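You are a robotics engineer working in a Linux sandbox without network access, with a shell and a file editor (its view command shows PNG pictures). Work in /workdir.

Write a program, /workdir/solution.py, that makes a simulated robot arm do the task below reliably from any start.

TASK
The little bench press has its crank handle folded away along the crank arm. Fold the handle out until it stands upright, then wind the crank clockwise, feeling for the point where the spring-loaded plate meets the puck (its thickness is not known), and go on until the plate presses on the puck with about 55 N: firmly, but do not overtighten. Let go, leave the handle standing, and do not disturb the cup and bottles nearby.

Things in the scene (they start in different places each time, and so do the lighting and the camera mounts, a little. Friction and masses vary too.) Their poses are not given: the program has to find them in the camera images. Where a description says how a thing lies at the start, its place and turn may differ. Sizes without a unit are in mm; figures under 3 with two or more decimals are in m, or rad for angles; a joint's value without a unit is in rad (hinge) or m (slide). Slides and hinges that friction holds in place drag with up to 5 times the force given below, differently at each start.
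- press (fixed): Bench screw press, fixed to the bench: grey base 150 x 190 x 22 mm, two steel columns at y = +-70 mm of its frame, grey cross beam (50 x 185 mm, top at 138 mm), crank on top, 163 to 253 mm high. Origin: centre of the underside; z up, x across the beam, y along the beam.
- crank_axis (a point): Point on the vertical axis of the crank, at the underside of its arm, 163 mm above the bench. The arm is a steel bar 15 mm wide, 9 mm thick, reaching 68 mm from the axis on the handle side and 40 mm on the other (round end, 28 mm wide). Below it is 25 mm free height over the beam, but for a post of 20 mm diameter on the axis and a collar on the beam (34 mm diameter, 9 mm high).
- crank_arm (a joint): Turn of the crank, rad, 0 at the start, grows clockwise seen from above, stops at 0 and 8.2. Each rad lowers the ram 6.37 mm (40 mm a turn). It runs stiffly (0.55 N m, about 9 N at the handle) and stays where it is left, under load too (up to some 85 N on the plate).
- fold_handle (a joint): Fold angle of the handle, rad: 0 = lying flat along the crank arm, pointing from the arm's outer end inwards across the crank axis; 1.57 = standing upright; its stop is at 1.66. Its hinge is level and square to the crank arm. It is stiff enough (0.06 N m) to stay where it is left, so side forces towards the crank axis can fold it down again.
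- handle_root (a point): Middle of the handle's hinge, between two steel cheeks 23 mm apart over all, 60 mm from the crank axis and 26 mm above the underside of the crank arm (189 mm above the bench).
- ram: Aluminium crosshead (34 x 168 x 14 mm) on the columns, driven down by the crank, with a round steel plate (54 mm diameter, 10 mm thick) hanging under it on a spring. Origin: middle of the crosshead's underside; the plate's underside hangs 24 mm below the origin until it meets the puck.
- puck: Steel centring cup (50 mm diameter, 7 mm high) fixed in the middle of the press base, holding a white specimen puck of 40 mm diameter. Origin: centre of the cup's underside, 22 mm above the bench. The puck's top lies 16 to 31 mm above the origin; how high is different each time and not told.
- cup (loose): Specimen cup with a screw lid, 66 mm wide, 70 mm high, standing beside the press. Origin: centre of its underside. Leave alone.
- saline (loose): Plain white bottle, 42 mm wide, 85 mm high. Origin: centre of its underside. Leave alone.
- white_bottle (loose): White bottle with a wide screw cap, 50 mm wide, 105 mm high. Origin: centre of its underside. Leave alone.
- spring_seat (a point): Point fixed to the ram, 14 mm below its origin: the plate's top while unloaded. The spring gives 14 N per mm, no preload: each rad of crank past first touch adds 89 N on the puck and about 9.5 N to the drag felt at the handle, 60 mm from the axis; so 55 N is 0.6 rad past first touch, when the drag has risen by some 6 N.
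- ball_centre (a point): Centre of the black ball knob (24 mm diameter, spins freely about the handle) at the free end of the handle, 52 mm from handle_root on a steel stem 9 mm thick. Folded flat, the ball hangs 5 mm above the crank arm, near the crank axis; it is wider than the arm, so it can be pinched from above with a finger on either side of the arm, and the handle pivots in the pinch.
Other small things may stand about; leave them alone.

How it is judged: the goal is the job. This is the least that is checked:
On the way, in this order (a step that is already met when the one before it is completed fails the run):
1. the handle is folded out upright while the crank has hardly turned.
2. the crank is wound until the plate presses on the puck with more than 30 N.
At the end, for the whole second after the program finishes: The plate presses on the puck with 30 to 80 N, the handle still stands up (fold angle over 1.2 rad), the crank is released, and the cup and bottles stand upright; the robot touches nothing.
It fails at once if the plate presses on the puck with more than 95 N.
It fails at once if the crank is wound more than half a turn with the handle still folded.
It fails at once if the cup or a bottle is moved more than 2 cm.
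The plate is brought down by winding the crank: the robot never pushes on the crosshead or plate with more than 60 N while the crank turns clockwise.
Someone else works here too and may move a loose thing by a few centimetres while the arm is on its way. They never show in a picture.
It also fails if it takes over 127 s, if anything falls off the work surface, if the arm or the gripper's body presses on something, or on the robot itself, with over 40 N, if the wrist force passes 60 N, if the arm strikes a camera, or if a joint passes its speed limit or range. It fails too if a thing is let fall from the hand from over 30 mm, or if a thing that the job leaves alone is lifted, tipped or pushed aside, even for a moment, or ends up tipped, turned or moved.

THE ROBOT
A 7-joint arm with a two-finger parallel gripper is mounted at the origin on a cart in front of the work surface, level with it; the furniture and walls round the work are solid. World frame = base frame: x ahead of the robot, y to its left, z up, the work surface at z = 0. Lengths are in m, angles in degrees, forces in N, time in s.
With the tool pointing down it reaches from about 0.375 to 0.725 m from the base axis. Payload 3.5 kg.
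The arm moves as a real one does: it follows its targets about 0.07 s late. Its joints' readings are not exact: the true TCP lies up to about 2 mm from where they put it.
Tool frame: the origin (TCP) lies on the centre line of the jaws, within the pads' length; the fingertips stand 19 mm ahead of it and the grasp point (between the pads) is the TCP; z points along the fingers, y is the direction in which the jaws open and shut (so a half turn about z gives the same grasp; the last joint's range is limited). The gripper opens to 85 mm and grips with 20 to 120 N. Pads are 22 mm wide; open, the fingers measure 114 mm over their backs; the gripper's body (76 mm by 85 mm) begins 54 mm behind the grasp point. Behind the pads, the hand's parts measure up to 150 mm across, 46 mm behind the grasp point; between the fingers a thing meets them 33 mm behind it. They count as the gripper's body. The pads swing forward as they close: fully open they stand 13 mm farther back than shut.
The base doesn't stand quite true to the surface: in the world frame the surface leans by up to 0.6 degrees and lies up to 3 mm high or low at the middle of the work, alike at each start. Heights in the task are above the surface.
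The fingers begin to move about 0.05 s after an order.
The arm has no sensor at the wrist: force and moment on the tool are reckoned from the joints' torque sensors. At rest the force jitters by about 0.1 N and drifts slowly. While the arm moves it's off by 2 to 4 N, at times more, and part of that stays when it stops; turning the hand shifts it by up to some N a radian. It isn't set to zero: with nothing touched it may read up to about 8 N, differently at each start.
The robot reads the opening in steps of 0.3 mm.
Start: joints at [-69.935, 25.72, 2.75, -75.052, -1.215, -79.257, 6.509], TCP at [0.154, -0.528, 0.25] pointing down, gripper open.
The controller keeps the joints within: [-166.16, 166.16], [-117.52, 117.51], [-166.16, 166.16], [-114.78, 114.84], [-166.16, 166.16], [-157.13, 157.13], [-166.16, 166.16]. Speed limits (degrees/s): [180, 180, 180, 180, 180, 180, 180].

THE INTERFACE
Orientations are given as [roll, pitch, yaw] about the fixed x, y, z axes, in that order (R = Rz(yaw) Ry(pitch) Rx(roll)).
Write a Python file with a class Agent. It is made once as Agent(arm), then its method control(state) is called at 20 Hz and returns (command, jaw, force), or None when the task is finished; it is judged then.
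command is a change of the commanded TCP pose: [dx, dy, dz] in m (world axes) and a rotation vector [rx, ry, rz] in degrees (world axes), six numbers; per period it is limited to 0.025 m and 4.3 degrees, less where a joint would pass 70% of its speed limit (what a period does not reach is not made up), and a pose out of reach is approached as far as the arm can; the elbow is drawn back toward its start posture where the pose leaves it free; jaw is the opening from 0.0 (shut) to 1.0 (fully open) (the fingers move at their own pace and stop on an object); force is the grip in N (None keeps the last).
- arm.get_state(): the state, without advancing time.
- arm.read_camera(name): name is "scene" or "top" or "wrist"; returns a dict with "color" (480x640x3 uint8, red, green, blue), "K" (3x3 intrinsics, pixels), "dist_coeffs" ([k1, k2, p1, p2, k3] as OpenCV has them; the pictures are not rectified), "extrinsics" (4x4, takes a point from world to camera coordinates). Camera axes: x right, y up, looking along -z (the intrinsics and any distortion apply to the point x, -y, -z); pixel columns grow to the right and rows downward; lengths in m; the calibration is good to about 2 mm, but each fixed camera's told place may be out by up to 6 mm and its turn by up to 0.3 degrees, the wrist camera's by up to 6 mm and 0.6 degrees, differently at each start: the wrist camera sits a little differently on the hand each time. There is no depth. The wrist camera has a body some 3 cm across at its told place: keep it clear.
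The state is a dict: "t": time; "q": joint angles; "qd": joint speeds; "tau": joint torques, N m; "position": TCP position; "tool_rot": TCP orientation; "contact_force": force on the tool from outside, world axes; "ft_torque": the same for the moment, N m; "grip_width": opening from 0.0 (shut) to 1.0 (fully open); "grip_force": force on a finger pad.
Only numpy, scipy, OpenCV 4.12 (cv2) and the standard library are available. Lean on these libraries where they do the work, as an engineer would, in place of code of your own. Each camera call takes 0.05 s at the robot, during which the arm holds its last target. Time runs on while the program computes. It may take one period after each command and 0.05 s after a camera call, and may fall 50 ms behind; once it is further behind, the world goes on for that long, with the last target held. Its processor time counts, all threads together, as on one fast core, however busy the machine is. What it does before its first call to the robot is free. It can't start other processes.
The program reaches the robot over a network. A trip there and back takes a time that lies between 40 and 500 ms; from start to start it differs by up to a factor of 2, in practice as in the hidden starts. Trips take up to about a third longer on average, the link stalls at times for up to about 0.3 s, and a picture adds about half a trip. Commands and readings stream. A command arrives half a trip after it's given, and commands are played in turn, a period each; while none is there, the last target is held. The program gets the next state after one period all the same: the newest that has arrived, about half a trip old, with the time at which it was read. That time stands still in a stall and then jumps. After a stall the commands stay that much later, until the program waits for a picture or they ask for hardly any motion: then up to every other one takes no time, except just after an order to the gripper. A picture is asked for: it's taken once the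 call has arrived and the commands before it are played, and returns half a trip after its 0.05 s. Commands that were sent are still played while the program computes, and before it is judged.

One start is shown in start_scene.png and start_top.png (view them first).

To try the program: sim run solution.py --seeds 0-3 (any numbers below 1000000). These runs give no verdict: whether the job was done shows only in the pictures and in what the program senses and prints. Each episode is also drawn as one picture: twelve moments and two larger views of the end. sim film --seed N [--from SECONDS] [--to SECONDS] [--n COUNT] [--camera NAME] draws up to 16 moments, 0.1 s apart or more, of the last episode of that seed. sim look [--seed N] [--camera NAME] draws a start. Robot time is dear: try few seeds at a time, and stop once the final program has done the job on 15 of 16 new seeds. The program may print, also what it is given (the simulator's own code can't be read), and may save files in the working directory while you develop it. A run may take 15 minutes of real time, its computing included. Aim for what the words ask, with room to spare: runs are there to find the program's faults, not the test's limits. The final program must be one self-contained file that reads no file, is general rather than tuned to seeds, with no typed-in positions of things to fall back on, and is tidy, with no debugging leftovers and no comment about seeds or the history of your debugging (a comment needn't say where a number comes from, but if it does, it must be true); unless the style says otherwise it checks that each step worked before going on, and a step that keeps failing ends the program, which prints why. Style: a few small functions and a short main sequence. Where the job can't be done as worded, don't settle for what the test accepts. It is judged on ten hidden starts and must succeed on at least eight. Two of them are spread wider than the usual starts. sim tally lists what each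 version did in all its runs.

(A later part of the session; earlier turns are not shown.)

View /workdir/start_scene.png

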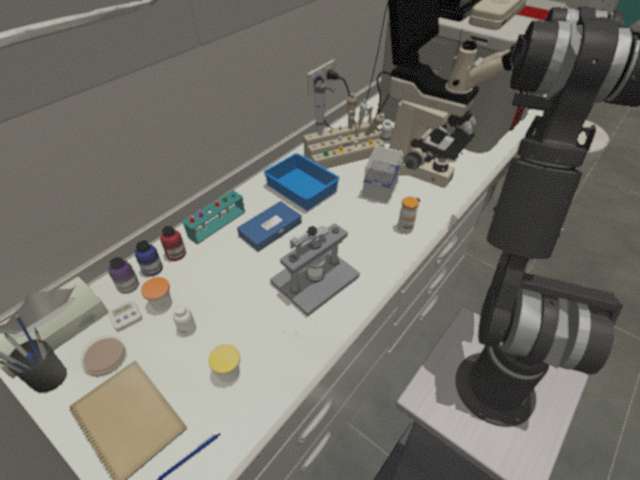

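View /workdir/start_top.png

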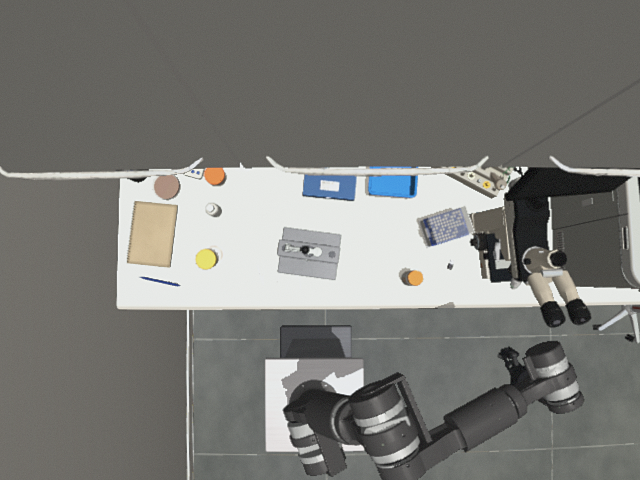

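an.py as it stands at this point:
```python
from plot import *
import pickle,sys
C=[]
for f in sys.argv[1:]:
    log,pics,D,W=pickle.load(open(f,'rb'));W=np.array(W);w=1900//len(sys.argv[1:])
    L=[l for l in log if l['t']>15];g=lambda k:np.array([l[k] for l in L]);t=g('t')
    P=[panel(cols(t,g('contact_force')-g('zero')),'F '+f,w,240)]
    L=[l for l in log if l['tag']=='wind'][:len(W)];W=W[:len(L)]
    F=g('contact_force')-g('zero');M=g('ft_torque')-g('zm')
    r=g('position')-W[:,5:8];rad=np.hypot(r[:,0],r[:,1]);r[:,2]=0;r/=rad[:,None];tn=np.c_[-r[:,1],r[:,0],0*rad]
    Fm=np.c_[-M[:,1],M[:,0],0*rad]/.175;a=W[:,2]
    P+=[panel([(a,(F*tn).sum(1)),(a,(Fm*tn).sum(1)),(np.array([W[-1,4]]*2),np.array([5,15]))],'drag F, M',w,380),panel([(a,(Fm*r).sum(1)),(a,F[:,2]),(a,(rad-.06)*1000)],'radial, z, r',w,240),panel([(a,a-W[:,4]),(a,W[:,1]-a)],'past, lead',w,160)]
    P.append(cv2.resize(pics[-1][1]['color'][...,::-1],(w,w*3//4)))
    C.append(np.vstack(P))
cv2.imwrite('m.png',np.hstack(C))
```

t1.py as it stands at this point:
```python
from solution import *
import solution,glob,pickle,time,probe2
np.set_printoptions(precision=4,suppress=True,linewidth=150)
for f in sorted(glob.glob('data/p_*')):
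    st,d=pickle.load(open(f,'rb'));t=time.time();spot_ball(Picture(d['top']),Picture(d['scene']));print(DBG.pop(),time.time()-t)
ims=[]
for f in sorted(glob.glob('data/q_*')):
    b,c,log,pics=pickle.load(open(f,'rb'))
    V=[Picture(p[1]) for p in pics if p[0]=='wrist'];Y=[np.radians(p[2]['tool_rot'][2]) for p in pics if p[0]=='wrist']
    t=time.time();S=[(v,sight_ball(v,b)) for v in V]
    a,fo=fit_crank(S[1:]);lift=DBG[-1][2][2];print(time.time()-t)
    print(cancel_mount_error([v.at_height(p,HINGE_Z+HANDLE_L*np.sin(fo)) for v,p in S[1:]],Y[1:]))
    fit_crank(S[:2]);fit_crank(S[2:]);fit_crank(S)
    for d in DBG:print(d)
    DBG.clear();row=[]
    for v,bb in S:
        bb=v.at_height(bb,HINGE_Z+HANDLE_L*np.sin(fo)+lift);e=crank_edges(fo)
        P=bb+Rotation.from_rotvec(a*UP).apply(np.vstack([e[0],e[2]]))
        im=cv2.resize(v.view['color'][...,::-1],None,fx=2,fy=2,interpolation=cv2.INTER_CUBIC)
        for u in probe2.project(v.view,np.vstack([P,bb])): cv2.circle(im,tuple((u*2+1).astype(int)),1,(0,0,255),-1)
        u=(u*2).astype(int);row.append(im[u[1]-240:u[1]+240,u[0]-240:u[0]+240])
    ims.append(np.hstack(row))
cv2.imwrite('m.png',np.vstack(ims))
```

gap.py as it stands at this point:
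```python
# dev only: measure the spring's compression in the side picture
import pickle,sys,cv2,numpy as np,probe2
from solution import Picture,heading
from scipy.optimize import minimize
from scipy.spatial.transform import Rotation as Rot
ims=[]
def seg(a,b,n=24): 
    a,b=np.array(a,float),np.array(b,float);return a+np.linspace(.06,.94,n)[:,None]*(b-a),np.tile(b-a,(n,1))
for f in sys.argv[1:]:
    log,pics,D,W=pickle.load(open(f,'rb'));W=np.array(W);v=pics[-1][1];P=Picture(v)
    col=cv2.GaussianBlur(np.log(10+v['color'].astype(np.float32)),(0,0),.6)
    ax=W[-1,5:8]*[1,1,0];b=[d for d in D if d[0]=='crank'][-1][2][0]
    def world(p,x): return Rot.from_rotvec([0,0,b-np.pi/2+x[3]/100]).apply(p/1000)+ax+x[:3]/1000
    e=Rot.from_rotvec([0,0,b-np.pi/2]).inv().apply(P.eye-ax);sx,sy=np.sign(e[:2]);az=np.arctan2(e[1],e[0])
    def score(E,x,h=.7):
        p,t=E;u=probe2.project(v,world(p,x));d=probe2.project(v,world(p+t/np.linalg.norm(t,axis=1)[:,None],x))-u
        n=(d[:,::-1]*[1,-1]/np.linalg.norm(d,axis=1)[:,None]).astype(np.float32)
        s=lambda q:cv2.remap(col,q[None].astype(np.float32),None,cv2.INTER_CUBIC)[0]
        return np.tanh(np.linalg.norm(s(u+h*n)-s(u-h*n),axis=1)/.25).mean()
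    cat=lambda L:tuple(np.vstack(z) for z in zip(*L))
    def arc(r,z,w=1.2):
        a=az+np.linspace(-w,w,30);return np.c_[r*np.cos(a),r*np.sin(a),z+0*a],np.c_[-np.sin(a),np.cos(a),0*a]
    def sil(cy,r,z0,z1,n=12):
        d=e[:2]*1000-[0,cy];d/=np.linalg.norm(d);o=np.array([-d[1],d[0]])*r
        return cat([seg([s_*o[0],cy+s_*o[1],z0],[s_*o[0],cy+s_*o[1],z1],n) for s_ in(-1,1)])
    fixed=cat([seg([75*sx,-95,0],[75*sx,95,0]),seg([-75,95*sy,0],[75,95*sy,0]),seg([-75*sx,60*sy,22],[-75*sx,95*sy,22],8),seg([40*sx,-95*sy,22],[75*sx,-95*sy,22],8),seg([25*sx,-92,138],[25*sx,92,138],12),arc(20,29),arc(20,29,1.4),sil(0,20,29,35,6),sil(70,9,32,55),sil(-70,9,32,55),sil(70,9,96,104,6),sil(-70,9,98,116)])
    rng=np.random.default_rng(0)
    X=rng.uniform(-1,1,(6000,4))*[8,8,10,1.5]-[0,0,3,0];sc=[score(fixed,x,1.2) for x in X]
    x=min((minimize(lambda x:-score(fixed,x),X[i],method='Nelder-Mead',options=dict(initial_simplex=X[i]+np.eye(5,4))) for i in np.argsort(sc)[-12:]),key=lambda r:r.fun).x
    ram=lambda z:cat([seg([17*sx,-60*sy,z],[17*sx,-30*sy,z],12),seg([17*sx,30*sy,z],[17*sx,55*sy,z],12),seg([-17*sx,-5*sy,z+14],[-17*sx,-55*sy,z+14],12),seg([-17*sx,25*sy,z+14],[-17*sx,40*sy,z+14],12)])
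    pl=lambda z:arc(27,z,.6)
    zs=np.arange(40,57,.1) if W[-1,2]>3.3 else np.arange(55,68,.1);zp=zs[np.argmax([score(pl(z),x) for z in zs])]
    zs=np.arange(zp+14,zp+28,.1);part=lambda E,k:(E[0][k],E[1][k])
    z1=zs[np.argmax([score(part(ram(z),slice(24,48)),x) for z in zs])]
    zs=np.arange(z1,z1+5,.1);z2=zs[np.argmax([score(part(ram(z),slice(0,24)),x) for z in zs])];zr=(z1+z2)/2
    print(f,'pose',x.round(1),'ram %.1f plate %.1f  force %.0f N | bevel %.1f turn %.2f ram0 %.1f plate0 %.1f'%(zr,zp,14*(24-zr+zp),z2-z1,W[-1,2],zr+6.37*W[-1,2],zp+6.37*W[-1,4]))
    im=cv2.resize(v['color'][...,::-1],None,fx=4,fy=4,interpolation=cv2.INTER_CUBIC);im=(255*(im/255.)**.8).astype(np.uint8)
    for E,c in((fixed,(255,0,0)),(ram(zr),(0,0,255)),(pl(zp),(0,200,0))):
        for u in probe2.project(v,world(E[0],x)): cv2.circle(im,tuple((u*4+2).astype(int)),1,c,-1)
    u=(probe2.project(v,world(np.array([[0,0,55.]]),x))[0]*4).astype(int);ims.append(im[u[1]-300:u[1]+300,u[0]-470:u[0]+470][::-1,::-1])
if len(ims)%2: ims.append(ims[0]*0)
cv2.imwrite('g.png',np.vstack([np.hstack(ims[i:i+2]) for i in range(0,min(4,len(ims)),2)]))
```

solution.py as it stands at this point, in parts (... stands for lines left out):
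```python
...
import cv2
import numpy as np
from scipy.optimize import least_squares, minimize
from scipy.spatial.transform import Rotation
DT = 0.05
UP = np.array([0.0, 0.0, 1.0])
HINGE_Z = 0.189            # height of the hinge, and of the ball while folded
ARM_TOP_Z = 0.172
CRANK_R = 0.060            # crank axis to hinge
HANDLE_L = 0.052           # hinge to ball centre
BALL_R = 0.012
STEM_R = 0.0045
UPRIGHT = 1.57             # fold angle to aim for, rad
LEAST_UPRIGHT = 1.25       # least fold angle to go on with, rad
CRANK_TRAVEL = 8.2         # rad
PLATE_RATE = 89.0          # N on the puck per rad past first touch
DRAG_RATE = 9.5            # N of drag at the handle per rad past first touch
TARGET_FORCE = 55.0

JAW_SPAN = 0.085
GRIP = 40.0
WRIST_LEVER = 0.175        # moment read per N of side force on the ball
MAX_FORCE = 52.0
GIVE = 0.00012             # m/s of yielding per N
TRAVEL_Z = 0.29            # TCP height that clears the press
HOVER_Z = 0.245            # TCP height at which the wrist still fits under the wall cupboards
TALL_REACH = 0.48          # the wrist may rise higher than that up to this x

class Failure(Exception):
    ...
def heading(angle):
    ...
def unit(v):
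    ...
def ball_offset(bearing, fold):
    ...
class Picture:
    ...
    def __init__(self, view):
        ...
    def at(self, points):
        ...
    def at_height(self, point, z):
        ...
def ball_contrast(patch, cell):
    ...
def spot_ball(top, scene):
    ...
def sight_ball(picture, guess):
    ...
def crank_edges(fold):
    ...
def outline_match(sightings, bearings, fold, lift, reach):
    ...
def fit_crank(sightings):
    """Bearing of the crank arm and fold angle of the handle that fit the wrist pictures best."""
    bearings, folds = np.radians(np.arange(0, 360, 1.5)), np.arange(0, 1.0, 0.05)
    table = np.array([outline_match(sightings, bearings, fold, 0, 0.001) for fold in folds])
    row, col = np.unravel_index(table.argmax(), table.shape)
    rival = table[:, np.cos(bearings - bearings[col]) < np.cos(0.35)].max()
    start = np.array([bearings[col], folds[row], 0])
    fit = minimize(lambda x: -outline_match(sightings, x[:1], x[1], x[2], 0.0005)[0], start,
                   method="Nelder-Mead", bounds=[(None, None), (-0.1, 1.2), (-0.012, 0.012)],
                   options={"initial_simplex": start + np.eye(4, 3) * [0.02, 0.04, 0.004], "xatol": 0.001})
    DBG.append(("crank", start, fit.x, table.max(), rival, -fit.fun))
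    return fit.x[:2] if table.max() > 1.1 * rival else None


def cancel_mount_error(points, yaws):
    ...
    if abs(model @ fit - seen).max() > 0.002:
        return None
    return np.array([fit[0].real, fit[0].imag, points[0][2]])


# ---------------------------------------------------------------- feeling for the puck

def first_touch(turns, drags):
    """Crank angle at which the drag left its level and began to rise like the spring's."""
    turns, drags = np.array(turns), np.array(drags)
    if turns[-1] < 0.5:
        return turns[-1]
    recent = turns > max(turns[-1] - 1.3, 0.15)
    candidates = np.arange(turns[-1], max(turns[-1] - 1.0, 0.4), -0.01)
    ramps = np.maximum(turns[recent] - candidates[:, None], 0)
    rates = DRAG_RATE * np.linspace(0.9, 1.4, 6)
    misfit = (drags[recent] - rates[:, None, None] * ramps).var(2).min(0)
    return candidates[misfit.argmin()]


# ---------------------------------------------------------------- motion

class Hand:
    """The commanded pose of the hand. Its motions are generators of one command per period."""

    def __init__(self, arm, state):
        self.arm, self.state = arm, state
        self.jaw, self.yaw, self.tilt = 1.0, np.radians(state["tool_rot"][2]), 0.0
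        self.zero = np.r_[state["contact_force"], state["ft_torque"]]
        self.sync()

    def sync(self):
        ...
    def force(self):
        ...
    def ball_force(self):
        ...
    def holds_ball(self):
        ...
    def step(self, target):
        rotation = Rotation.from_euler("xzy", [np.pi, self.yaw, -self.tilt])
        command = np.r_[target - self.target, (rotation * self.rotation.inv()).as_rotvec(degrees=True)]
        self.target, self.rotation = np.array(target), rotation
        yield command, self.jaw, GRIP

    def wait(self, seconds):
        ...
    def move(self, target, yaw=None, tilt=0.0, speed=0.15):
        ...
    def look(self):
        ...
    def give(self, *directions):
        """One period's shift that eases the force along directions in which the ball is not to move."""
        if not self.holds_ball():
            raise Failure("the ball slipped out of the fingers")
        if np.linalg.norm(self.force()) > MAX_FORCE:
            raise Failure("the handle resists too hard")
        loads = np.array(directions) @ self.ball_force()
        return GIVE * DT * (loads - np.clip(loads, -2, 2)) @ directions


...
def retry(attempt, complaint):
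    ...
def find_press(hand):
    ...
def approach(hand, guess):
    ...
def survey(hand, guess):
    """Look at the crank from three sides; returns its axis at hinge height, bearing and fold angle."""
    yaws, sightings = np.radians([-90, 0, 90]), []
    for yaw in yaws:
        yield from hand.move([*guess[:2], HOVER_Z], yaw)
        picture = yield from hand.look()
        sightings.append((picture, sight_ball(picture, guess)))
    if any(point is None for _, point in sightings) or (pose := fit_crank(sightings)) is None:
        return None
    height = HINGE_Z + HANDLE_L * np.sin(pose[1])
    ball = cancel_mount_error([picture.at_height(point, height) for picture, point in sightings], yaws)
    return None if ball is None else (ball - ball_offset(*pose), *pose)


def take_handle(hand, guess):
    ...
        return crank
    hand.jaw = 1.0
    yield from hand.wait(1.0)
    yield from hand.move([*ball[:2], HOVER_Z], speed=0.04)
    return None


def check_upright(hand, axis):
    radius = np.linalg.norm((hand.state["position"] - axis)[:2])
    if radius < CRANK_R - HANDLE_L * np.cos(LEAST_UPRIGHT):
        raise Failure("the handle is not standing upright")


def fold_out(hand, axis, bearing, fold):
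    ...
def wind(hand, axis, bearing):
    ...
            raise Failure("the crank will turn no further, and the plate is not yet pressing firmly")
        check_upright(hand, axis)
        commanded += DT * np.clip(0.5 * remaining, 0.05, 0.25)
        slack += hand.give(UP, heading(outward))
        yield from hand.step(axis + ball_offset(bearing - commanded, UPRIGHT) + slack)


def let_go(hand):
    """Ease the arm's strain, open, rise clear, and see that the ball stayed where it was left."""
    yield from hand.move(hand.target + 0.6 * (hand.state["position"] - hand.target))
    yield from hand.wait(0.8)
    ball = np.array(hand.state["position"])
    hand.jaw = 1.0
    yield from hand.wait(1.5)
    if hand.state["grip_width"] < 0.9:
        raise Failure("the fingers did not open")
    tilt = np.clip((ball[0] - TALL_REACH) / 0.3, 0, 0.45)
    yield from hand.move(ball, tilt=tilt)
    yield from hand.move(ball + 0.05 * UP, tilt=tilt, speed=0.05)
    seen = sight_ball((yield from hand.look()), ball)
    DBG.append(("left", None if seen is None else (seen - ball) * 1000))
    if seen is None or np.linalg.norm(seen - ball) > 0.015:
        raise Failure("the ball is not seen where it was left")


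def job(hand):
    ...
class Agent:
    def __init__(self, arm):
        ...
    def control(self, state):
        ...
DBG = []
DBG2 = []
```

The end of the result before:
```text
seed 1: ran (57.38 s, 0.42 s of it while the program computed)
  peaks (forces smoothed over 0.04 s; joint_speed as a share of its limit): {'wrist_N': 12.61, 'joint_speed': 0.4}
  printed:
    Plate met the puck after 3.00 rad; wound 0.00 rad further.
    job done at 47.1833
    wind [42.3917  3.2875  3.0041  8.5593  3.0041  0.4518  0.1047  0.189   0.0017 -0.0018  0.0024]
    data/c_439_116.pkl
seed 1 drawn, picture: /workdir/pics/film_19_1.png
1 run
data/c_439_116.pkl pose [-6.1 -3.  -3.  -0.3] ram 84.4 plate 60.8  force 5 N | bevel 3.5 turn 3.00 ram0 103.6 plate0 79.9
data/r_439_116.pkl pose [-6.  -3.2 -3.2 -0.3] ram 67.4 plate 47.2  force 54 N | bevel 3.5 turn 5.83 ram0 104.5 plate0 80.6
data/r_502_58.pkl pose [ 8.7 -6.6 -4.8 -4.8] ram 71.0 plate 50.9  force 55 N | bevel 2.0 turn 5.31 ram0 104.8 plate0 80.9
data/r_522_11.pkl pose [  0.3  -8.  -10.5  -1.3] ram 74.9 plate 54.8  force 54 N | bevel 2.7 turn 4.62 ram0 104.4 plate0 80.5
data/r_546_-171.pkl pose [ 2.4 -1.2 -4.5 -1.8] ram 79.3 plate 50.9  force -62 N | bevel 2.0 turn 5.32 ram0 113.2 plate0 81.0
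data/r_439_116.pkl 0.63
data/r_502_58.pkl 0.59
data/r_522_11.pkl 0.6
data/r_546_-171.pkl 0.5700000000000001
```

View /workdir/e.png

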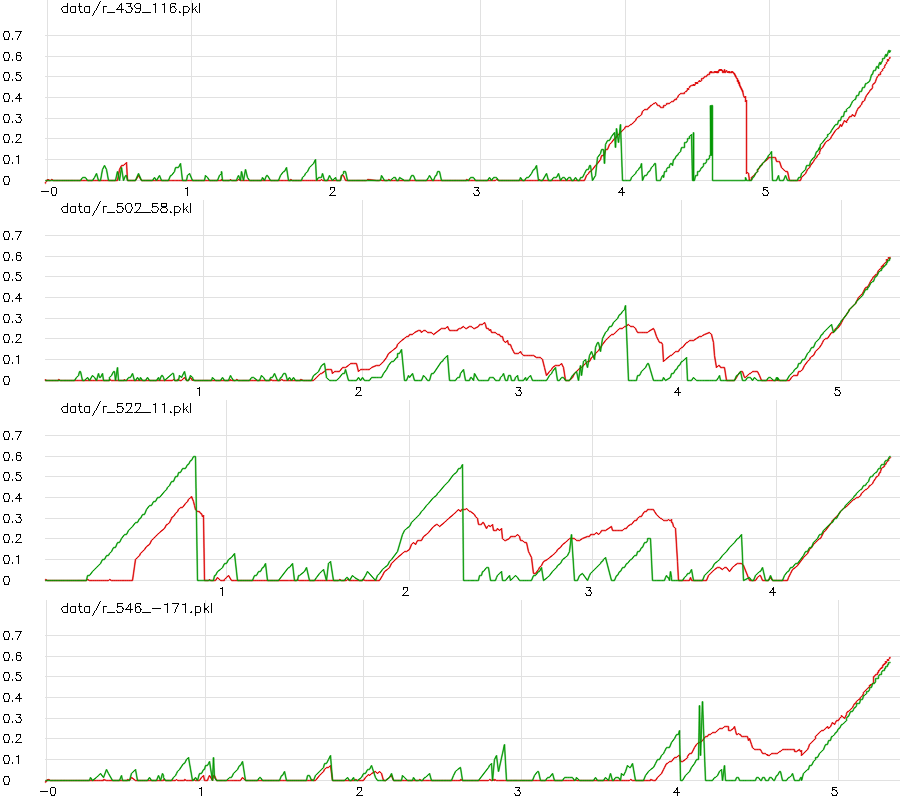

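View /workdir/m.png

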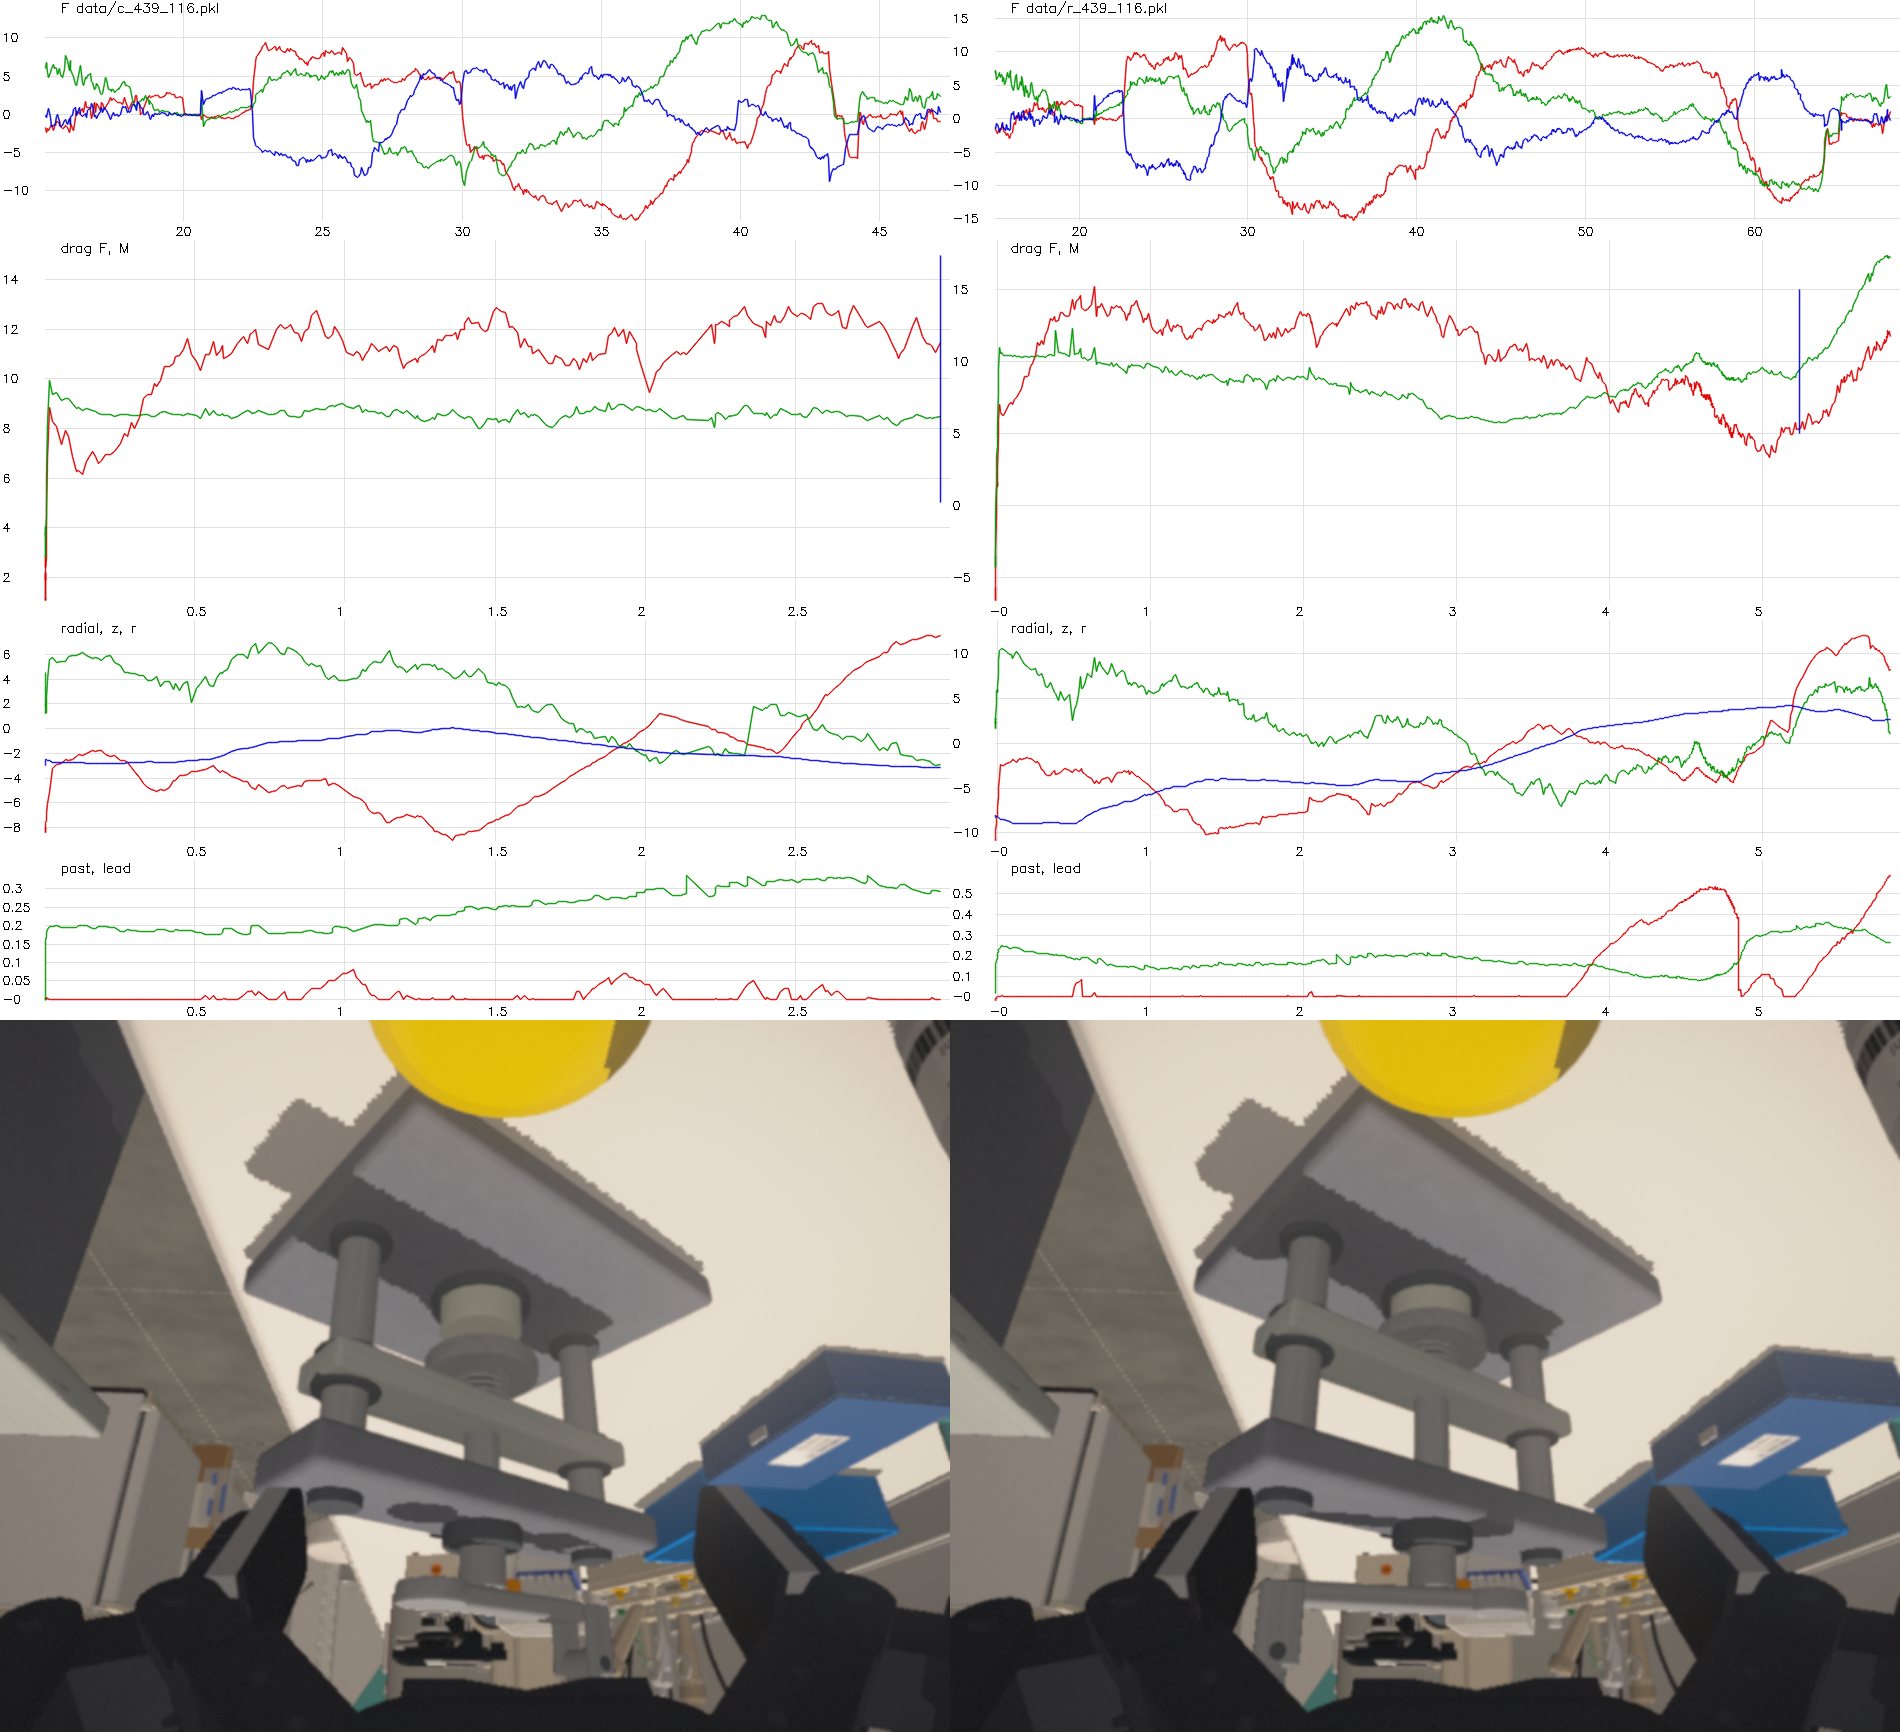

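```bash
cd /workdir; cat > mc.py <<'E'
import numpy as np,pickle,glob
from scipy.signal import lfilter
from numpy.lib.stride_tricks import sliding_window_view as sw
h=.02;N=150;lag=np.arange(-N+1,1)*h;d=abs(lag[:,None]-lag);past=np.arange(0,1,.02)
def mk(cs,se,ou,l,rates,pen,rise):
    K=100+cs*np.cos(d)+se*np.exp(-d**2/2/.5**2)+ou*np.exp(-d/l)+.05*np.eye(N)
    Wh=np.linalg.inv(np.linalg.cholesky(K));T=((np.array(rates)[:,None,None]*np.maximum(lag+past[:,None],0))@Wh.T).reshape(-1,N)
    def f(y):
        y=np.r_[np.full(N-1,y[:25].mean()),y];Y=sw(y,N);Z=Y@Wh.T
        c=((T**2).sum(1)-2*Z@T.T).reshape(len(Y),len(rates),-1).min(1)
        e=past[c.argmin(1)];g=-c.min(1)
        r=Y[:,-4:].mean(1)-Y[:,-55:-30].mean(1)
        return np.where((g>pen)&(r>rise),e,np.minimum(e,.5))
    return f
rng=np.random.default_rng(0);a=np.arange(0,8,h)
def sample(s):
    k=np.exp(-h/.18);n=lfilter([np.sqrt(1-k*k)],[1,-k],rng.normal(size=len(a)+50))[50:]*s
    k=np.exp(-h/1.5);n+=lfilter([np.sqrt(1-k*k)],[1,-k],rng.normal(size=len(a)+200))[200:]*.5*s
    t=rng.uniform(4,6.4)
    return t,9+n+rng.normal()*1.5*np.cos(a+rng.uniform(0,7))+.5*np.cos(2*a+rng.uniform(0,7))+rng.uniform(9,13)*np.maximum(a-t,0)
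S={s:[sample(s) for _ in range(600)] for s in(.4,.9,1.2)}
real=[]
for f in sorted(glob.glob('data/[rs]_*')):
    W=np.array(pickle.load(open(f,'rb'))[3]);x=np.maximum.accumulate(W[:,2]);real.append(np.interp(np.arange(.1,x[-1],h),x,W[:,3]))
for cfg in[(4,1,.4,.15,[9,10.5,12,13.5],0,-9),(4,1,.4,.15,[9,10.5,12,13.5],0,4),(2,.3,.8,.2,[9.5,11,12.5],0,-9),(2,.3,.8,.2,[9.5,11,12.5],0,3.5),(2,.3,.8,.2,[9.5,11,12.5],0,4),(2,.3,.8,.2,[9.5,11,12.5],6,-9),(2,.3,.8,.2,[9.5,11,12.5],9,-9),(2,.1,1,.25,[9.5,11,12.5],0,-9),(2,.1,1,.25,[11],0,4),(2,.1,1,.25,[11],4,-9),(2,.1,1,.25,[11],7,-9),(0,0,1,.15,[11],0,-9),(0,0,1,.15,[11],0,4)]:
    f=mk(*cfg);o=''
    for s,L in S.items():
        F=np.array([89*(a[np.argmax(f(y)>=.6)]-t) for t,y in L]);o+=' | lo %.1f%% hi %.1f%% sd %.1f m %.0f'%(100*(F<30).mean(),100*(F>80).mean(),F[F>0].std(),np.median(F))
    print(cfg,o,[round(f(y)[:-35].max(),2).item() for y in real])
E
python3 mc.py
```

```text
(4, 1, 0.4, 0.15, [9, 10.5, 12, 13.5], 0, -9)  | lo 3.3% hi 0.0% sd 5.3 m 53 | lo 61.2% hi 0.2% sd 14.5 m -56 | lo 87.3% hi 0.2% sd 18.8 m -228 [0.24, 0.32, 0.6, 0.22]
(4, 1, 0.4, 0.15, [9, 10.5, 12, 13.5], 0, 4)  | lo 0.8% hi 0.2% sd 5.2 m 53 | lo 12.2% hi 2.5% sd 13.4 m 53 | lo 30.2% hi 3.7% sd 17.7 m 49 [0.24, 0.32, 0.5, 0.22]
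(2, 0.3, 0.8, 0.2, [9.5, 11, 12.5], 0, -9)  | lo 1.5% hi 0.3% sd 5.5 m 53 | lo 24.8% hi 1.0% sd 12.7 m 50 | lo 50.3% hi 1.5% sd 15.9 m 28 [0.36, 0.24, 0.42, 0.18]
(2, 0.3, 0.8, 0.2, [9.5, 11, 12.5], 0, 3.5)  | lo 1.3% hi 0.3% sd 5.5 m 53 | lo 14.5% hi 1.5% sd 12.5 m 52 | lo 32.2% hi 2.7% sd 16.0 m 48 [0.36, 0.24, 0.42, 0.18]
(2, 0.3, 0.8, 0.2, [9.5, 11, 12.5], 0, 4)  | lo 0.8% hi 0.3% sd 5.5 m 53 | lo 9.3% hi 1.8% sd 12.5 m 53 | lo 26.0% hi 3.0% sd 15.9 m 50 [0.36, 0.24, 0.42, 0.18]
(2, 0.3, 0.8, 0.2, [9.5, 11, 12.5], 6, -9)  | lo 0.5% hi 0.3% sd 5.5 m 53 | lo 12.2% hi 1.8% sd 13.2 m 52 | lo 33.5% hi 2.3% sd 15.7 m 47 [0.36, 0.24, 0.42, 0.18]
(2, 0.3, 0.8, 0.2, [9.5, 11, 12.5], 9, -9)  | lo 0.3% hi 0.3% sd 5.5 m 53 | lo 6.8% hi 2.2% sd 12.6 m 53 | lo 25.2% hi 3.2% sd 16.0 m 50 [0.36, 0.24, 0.42, 0.18]
(2, 0.1, 1, 0.25, [9.5, 11, 12.5], 0, -9)  | lo 1.8% hi 0.3% sd 5.6 m 53 | lo 23.5% hi 0.8% sd 12.4 m 51 | lo 47.0% hi 1.7% sd 16.1 m 36 [0.38, 0.24, 0.42, 0.18]
(2, 0.1, 1, 0.25, [11], 0, 4)  | lo 0.3% hi 0.7% sd 6.0 m 53 | lo 6.8% hi 2.7% sd 12.2 m 53 | lo 23.0% hi 2.3% sd 15.3 m 50 [0.34, 0.22, 0.32, 0.14]
(2, 0.1, 1, 0.25, [11], 4, -9)  | lo 0.2% hi 0.7% sd 5.9 m 53 | lo 9.3% hi 2.7% sd 12.8 m 53 | lo 28.5% hi 2.2% sd 15.6 m 48 [0.34, 0.22, 0.32, 0.14]
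(2, 0.1, 1, 0.25, [11], 7, -9)  | lo 0.2% hi 0.7% sd 6.0 m 53 | lo 5.8% hi 2.8% sd 12.3 m 53 | lo 22.3% hi 2.3% sd 15.3 m 50 [0.34, 0.22, 0.32, 0.14]
(0, 0, 1, 0.15, [11], 0, -9)  | lo 8.3% hi 1.3% sd 11.6 m 53 | lo 15.0% hi 1.7% sd 12.7 m 52 | lo 24.5% hi 1.7% sd 14.6 m 50 [0.36, 0.3, 0.34, 0.08]
(0, 0, 1, 0.15, [11], 0, 4)  | lo 4.0% hi 2.5% sd 12.5 m 53 | lo 8.2% hi 2.8% sd 13.7 m 53 | lo 17.2% hi 2.5% sd 15.0 m 52 [0.36, 0.3, 0.34, 0.08]
```

```bash
cd /workdir; python3 - <<'E'
s=open('solution.py').read()
a=s.index('def first_touch');b=s.index('# ---------------------------------------------------------------- motion')
s=s[:a]+'''class DragLog:
    """The drag felt along the turn of the crank, searched for the ramp that the spring adds.

    The reading's error wanders as the arm moves and its offset turns with the crank, so ramps are
    fitted by least squares weighted with that error's covariance.
    """

    def __init__(self):
        self.turns, self.drags = [], []
        self.window = np.linspace(-3.0, 0.0, 151)
        apart = abs(self.window[:, None] - self.window)
        covariance = 100 + 2 * np.cos(apart) + np.exp(-apart / 0.25) + 0.05 * (apart == 0)
        self.whiten = np.linalg.inv(np.linalg.cholesky(covariance))
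        self.lengths = np.arange(0, 1.0, 0.01)
        self.ramps = DRAG_RATE * np.maximum(self.window + self.lengths[:, None], 0) @ self.whiten.T

    def add(self, turn, drag):
        if turn > (self.turns[-1] if self.turns else 0.1) + 0.005:
            self.turns.append(turn)
            self.drags.append(drag)

    def past_touch(self):
        """How far the crank has turned since the drag began to rise, and whether that rise is certain."""
        if len(self.turns) < 40:
            return 0.0, False
        felt = np.interp(self.turns[-1] + self.window, self.turns, self.drags, left=np.median(self.drags))
        ramps = np.multiply.outer([1.0, 1.25], self.ramps)
        misfit = ((self.whiten @ felt - ramps) ** 2).sum(2).min(0)
        DBG3[:] = [misfit[0] - misfit.min()]
        return self.lengths[misfit.argmin()], misfit[0] - misfit.min() > 8


'''+s[b:]
a=s.index('def check_upright');b=s.index('def let_go')
s=s[:a]+'''def fold_angle(hand, axis):
    """Fold angle of the handle, from where the hand holds the ball."""
    x, y, z = hand.state["position"] - axis
    return np.arctan2(z, CRANK_R - np.hypot(x, y))


def fold_out(hand, axis, bearing, fold):
    """Carry the ball round the hinge until the handle stands, then ease off."""
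    slack = np.zeros(3)
    while (remaining := UPRIGHT - fold_angle(hand, axis)) > 0.04:
        if fold > UPRIGHT + 0.45:
            raise Failure("the handle will not fold out any further")
        fold += DT * np.clip(0.7 * remaining, 0.06, 0.25)
        stem = np.sin(fold) * UP - np.cos(fold) * heading(bearing)
        slack += hand.give(stem, heading(bearing + np.pi / 2))
        yield from hand.step(axis + ball_offset(bearing, fold) + slack)
    yield from hand.move(axis + ball_offset(bearing, UPRIGHT) + slack * UP)


def wind(hand, axis, bearing):
    """Wind clockwise, feel where the drag starts to rise, and stop the right angle beyond that.

    The arm is springy and its readings are late, so the crank's turn is taken from the position
    read, not from the one commanded, and the pace drops as the end comes near.
    """
    slack = hand.target - axis - ball_offset(bearing, UPRIGHT)
    log, commanded, turn = DragLog(), 0.0, 0.0
    while True:
        x, y, _ = hand.state["position"] - axis
        outward = np.arctan2(y, x)
        turn += (bearing - turn - outward + np.pi) % (2 * np.pi) - np.pi
        log.add(turn, hand.ball_force() @ heading(outward + np.pi / 2))
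        past, certain = log.past_touch()
        remaining = TARGET_FORCE / PLATE_RATE - past
        DBG2.append((hand.state["t"], commanded, turn, log.drags[-1] if log.drags else 0, turn - past, *axis, *slack, DBG3[0]))
        if certain and remaining < 0.02:
            print(f"The plate met the puck after {turn - past:.2f} rad; wound {past:.2f} rad further.")
            return
        if turn > CRANK_TRAVEL - 0.03 or commanded > turn + 0.8:
            raise Failure("the crank will turn no further, and the plate is not yet pressing firmly")
        if fold_angle(hand, axis) < LEAST_UPRIGHT:
            raise Failure("the handle folded down while winding")
        commanded += DT * np.clip(0.5 * remaining, 0.05, 0.25)
        slack += hand.give(UP, heading(outward))
        yield from hand.step(axis + ball_offset(bearing - commanded, UPRIGHT) + slack)


'''+s[b:]
s=s.replace("DBG2 = []","DBG2 = []\nDBG3 = [0]").replace("GRIP = 40.0\n","LIGHT_GRIP = 25.0          # lets the ball pivot in the pinch\n")
s=s.replace("self.jaw, GRIP","self.jaw, self.grip").replace('''        self.jaw, self.yaw, self.tilt = 1.0, np.radians(state["tool_rot"][2]), 0.0
''','''        self.jaw, self.grip = 1.0, LIGHT_GRIP
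        self.yaw, self.tilt = np.radians(state["tool_rot"][2]), 0.0
''')
s=s.replace('''        if np.linalg.norm(self.force()) > MAX_FORCE:
            raise Failure("the handle resists too hard")
''','''        load = np.linalg.norm(self.force())
        if load > MAX_FORCE:
            raise Failure("the handle resists too hard")
        if load > 0.9 * self.grip:
            self.grip *= 1.5
''').replace('''"""One period's shift that eases the force along directions in which the ball is not to move."""''','''"""Mind the grip, and return one period's shift that eases the force along the directions."""''')
s=s.replace('''return fit.x[:2] if table''','''return fit.x if table''').replace('"""Bearing of the crank arm and fold angle of the handle that fit the wrist pictures best."""','"""Bearing of the arm, fold angle, and height above the nominal one that fit the pictures best."""')
s=s.replace('''    height = HINGE_Z + HANDLE_L * np.sin(pose[1])
''','''    bearing, fold, lift = pose
    height = HINGE_Z + HANDLE_L * np.sin(fold) + lift / 2  # half the lift may be the camera's own error
''').replace("(ball - ball_offset(*pose), *pose)","(ball - ball_offset(bearing, fold), bearing, fold)")
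open('solution.py','w').write(s)
w=open('wrap.txt').read().replace("if DBG2: print('wind',np.array(DBG2[-1]))","""if DBG2:
                W=np.array(DBG2);m=W[:,2]<W[-1,4]
                print('wind',W[-1],'turn0 %.3f'%W[0,2],'false past %.2f ev %.1f'%((W[:,2]-W[:,4])[m].max(),W[m,-1].max()),'maxgrip',s.hand.grip)""").replace("for d in DBG: print(d)","for d in DBG:\n                if d[0]!='ball' or d[3]<.65: print(d)").replace("data/r_","data/s_")
open('wrap.txt','w').write(w)
s=open('gap.py').read().replace("zs=np.arange(zp+14,zp+28,.1)","zs=np.arange(zp+14,zp+25,.1)")
open('gap.py','w').write(s)
E
cat solution.py wrap.txt > dev.py; sim run dev.py --seeds 4-7; python3 an.py data/s_*; python3 gap.py data/s_*
```

View /workdir/m.png

```text
seed 4: ran (62.32 s, 0.37 s of it while the program computed)
  peaks (forces smoothed over 0.04 s; joint_speed as a share of its limit): {'wrist_N': 17.78, 'joint_speed': 0.39}
  printed:
    The plate met the puck after 4.08 rad; wound 0.60 rad further.
    job done at 53.4667
    ('spot', array([0.5222, 0.0116, 0.209 ]), 0.8755641, 1.4688916)
    ('crank', array([1.0472, 0.1   , 0.    ]), array([ 1.0487,  0.2462, -0.012 ]), 0.59370273, 0.46320996, 0.5230212211608887)
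    ('mount', (2.7016410924206697+0.7838331496396849j), 0.0010605367420849642)
    ('left', array([-0.6495,  1.1398, -0.3372]))
    wind [48.625   4.8638  4.6771 16.0246  4.0771  0.5255  0.0011  0.183  -0.0021 -0.0021 -0.0003 27.6847] turn0 -0.001 false past 0.44 ev 6.5 maxgrip 25.0
    data/s_522_11.pkl
seed 5: ran (69.13 s, 0.42 s of it while the program computed)
  peaks (forces smoothed over 0.04 s; joint_speed as a share of its limit): {'wrist_N': 13.87, 'joint_speed': 0.39}
  printed:
    The plate met the puck after 4.43 rad; wound 0.60 rad further.
    job done at 59.9917
    ('spot', array([0.4674, 0.1725, 0.199 ]), 0.89738035, 1.9531345)
    ('crank', array([1.1519, 0.1   , 0.    ]), array([ 1.1527,  0.1286, -0.0099]), 0.6336369, 0.47904453, 0.6807401180267334)
    ('mount', (5.773009170653381-0.8136179408355455j), 0.013425234958302083)
    ('left', array([ 1.6866,  2.7506, -1.2292]))
    wind [55.1667  5.1342  5.0257 12.9686  4.4257  0.4642  0.165   0.184  -0.0017 -0.0019  0.0007  8.5409] turn0 -0.001 false past 0.70 ev 15.7 maxgrip 25.0
    data/s_467_172.pkl
seed 6: ran (72.38 s, 0.47 s of it while the program computed)
  peaks (forces smoothed over 0.04 s; joint_speed as a share of its limit): {'wrist_N': 18.26, 'joint_speed': 0.39}
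  printed:
    The plate met the puck after 6.01 rad; wound 0.60 rad further.
    job done at 63.4667
    ('spot', array([ 0.53 , -0.074,  0.189]), 0.42329693, 0.8592849)
    ('crank', array([1.2566, 0.    , 0.    ]), array([ 1.2721,  0.0306, -0.0029]), 0.72050667, 0.50822, 0.6253663897514343)
    ('mount', (-0.11178307142224865-1.1973873148785201j), 0.026282628215523553)
    ('left', array([-1.0479, -1.1009,  0.2882]))
    wind [58.2583  6.802   6.613  18.7989  6.013   0.5268 -0.0811  0.1875 -0.0045 -0.0046  0.001  25.313 ] turn0 0.005 false past 0.44 ev 12.6 maxgrip 25.0
    data/s_530_-73.pkl
seed 7: ran (38.3 s, 0.81 s of it while the program computed)
  peaks (forces smoothed over 0.04 s; joint_speed as a share of its limit): {'wrist_N': 2.89, 'joint_speed': 0.39}
  printed:
    Stopped: the handle could not be measured and pinched
    ('spot', array([0.5191, 0.0416, 0.199 ]), 0.899621, 1.4257522)
    ('crank', array([0.733, 0.2  , 0.   ]), array([ 0.7423,  0.2461, -0.0042]), 0.5355436, 0.50441563, 0.45245790481567383)
    ('crank', array([3.5867, 0.6   , 0.    ]), array([ 3.593 ,  0.6035, -0.0007]), 0.56858456, 0.5337311, 0.434299498796463)
    ('crank', array([3.5867, 0.6   , 0.    ]), array([ 3.5923,  0.6058, -0.0002]), 0.5550909, 0.52974397, 0.4169255495071411)
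    data/s_519_41.pkl
seed 4 drawn, picture: /workdir/pics/film_23_4.png
seed 5 drawn, picture: /workdir/pics/film_23_5.png
seed 6 drawn, picture: /workdir/pics/film_23_6.png
seed 7 drawn, picture: /workdir/pics/film_23_7.png
4 run
data/s_467_172.pkl pose [  2.4  -4.3 -13.1  -2.5] ram 72.7 plate 49.0  force 4 N | bevel 2.2 turn 5.03 ram0 104.7 plate0 77.2
Traceback (most recent call last):
  File "/workdir/an.py", line 10, in <module>
    r=g('position')-W[:,5:8];rad=np.hypot(r[:,0],r[:,1]);r[:,2]=0;r/=rad[:,None];tn=np.c_[-r[:,1],r[:,0],0*rad]
                    ~^^^^^^^
IndexError: too many indices for array: array is 1-dimensional, but 2 were indexed
Traceback (most recent call last):
  File "/workdir/gap.py", line 12, in <module>
    ax=W[-1,5:8]*[1,1,0];b=[d for d in D if d[0]=='crank'][-1][2][0]
       ~^^^^^^^^
IndexError: too many indices for array: array is 1-dimensional, but 2 were indexed
```

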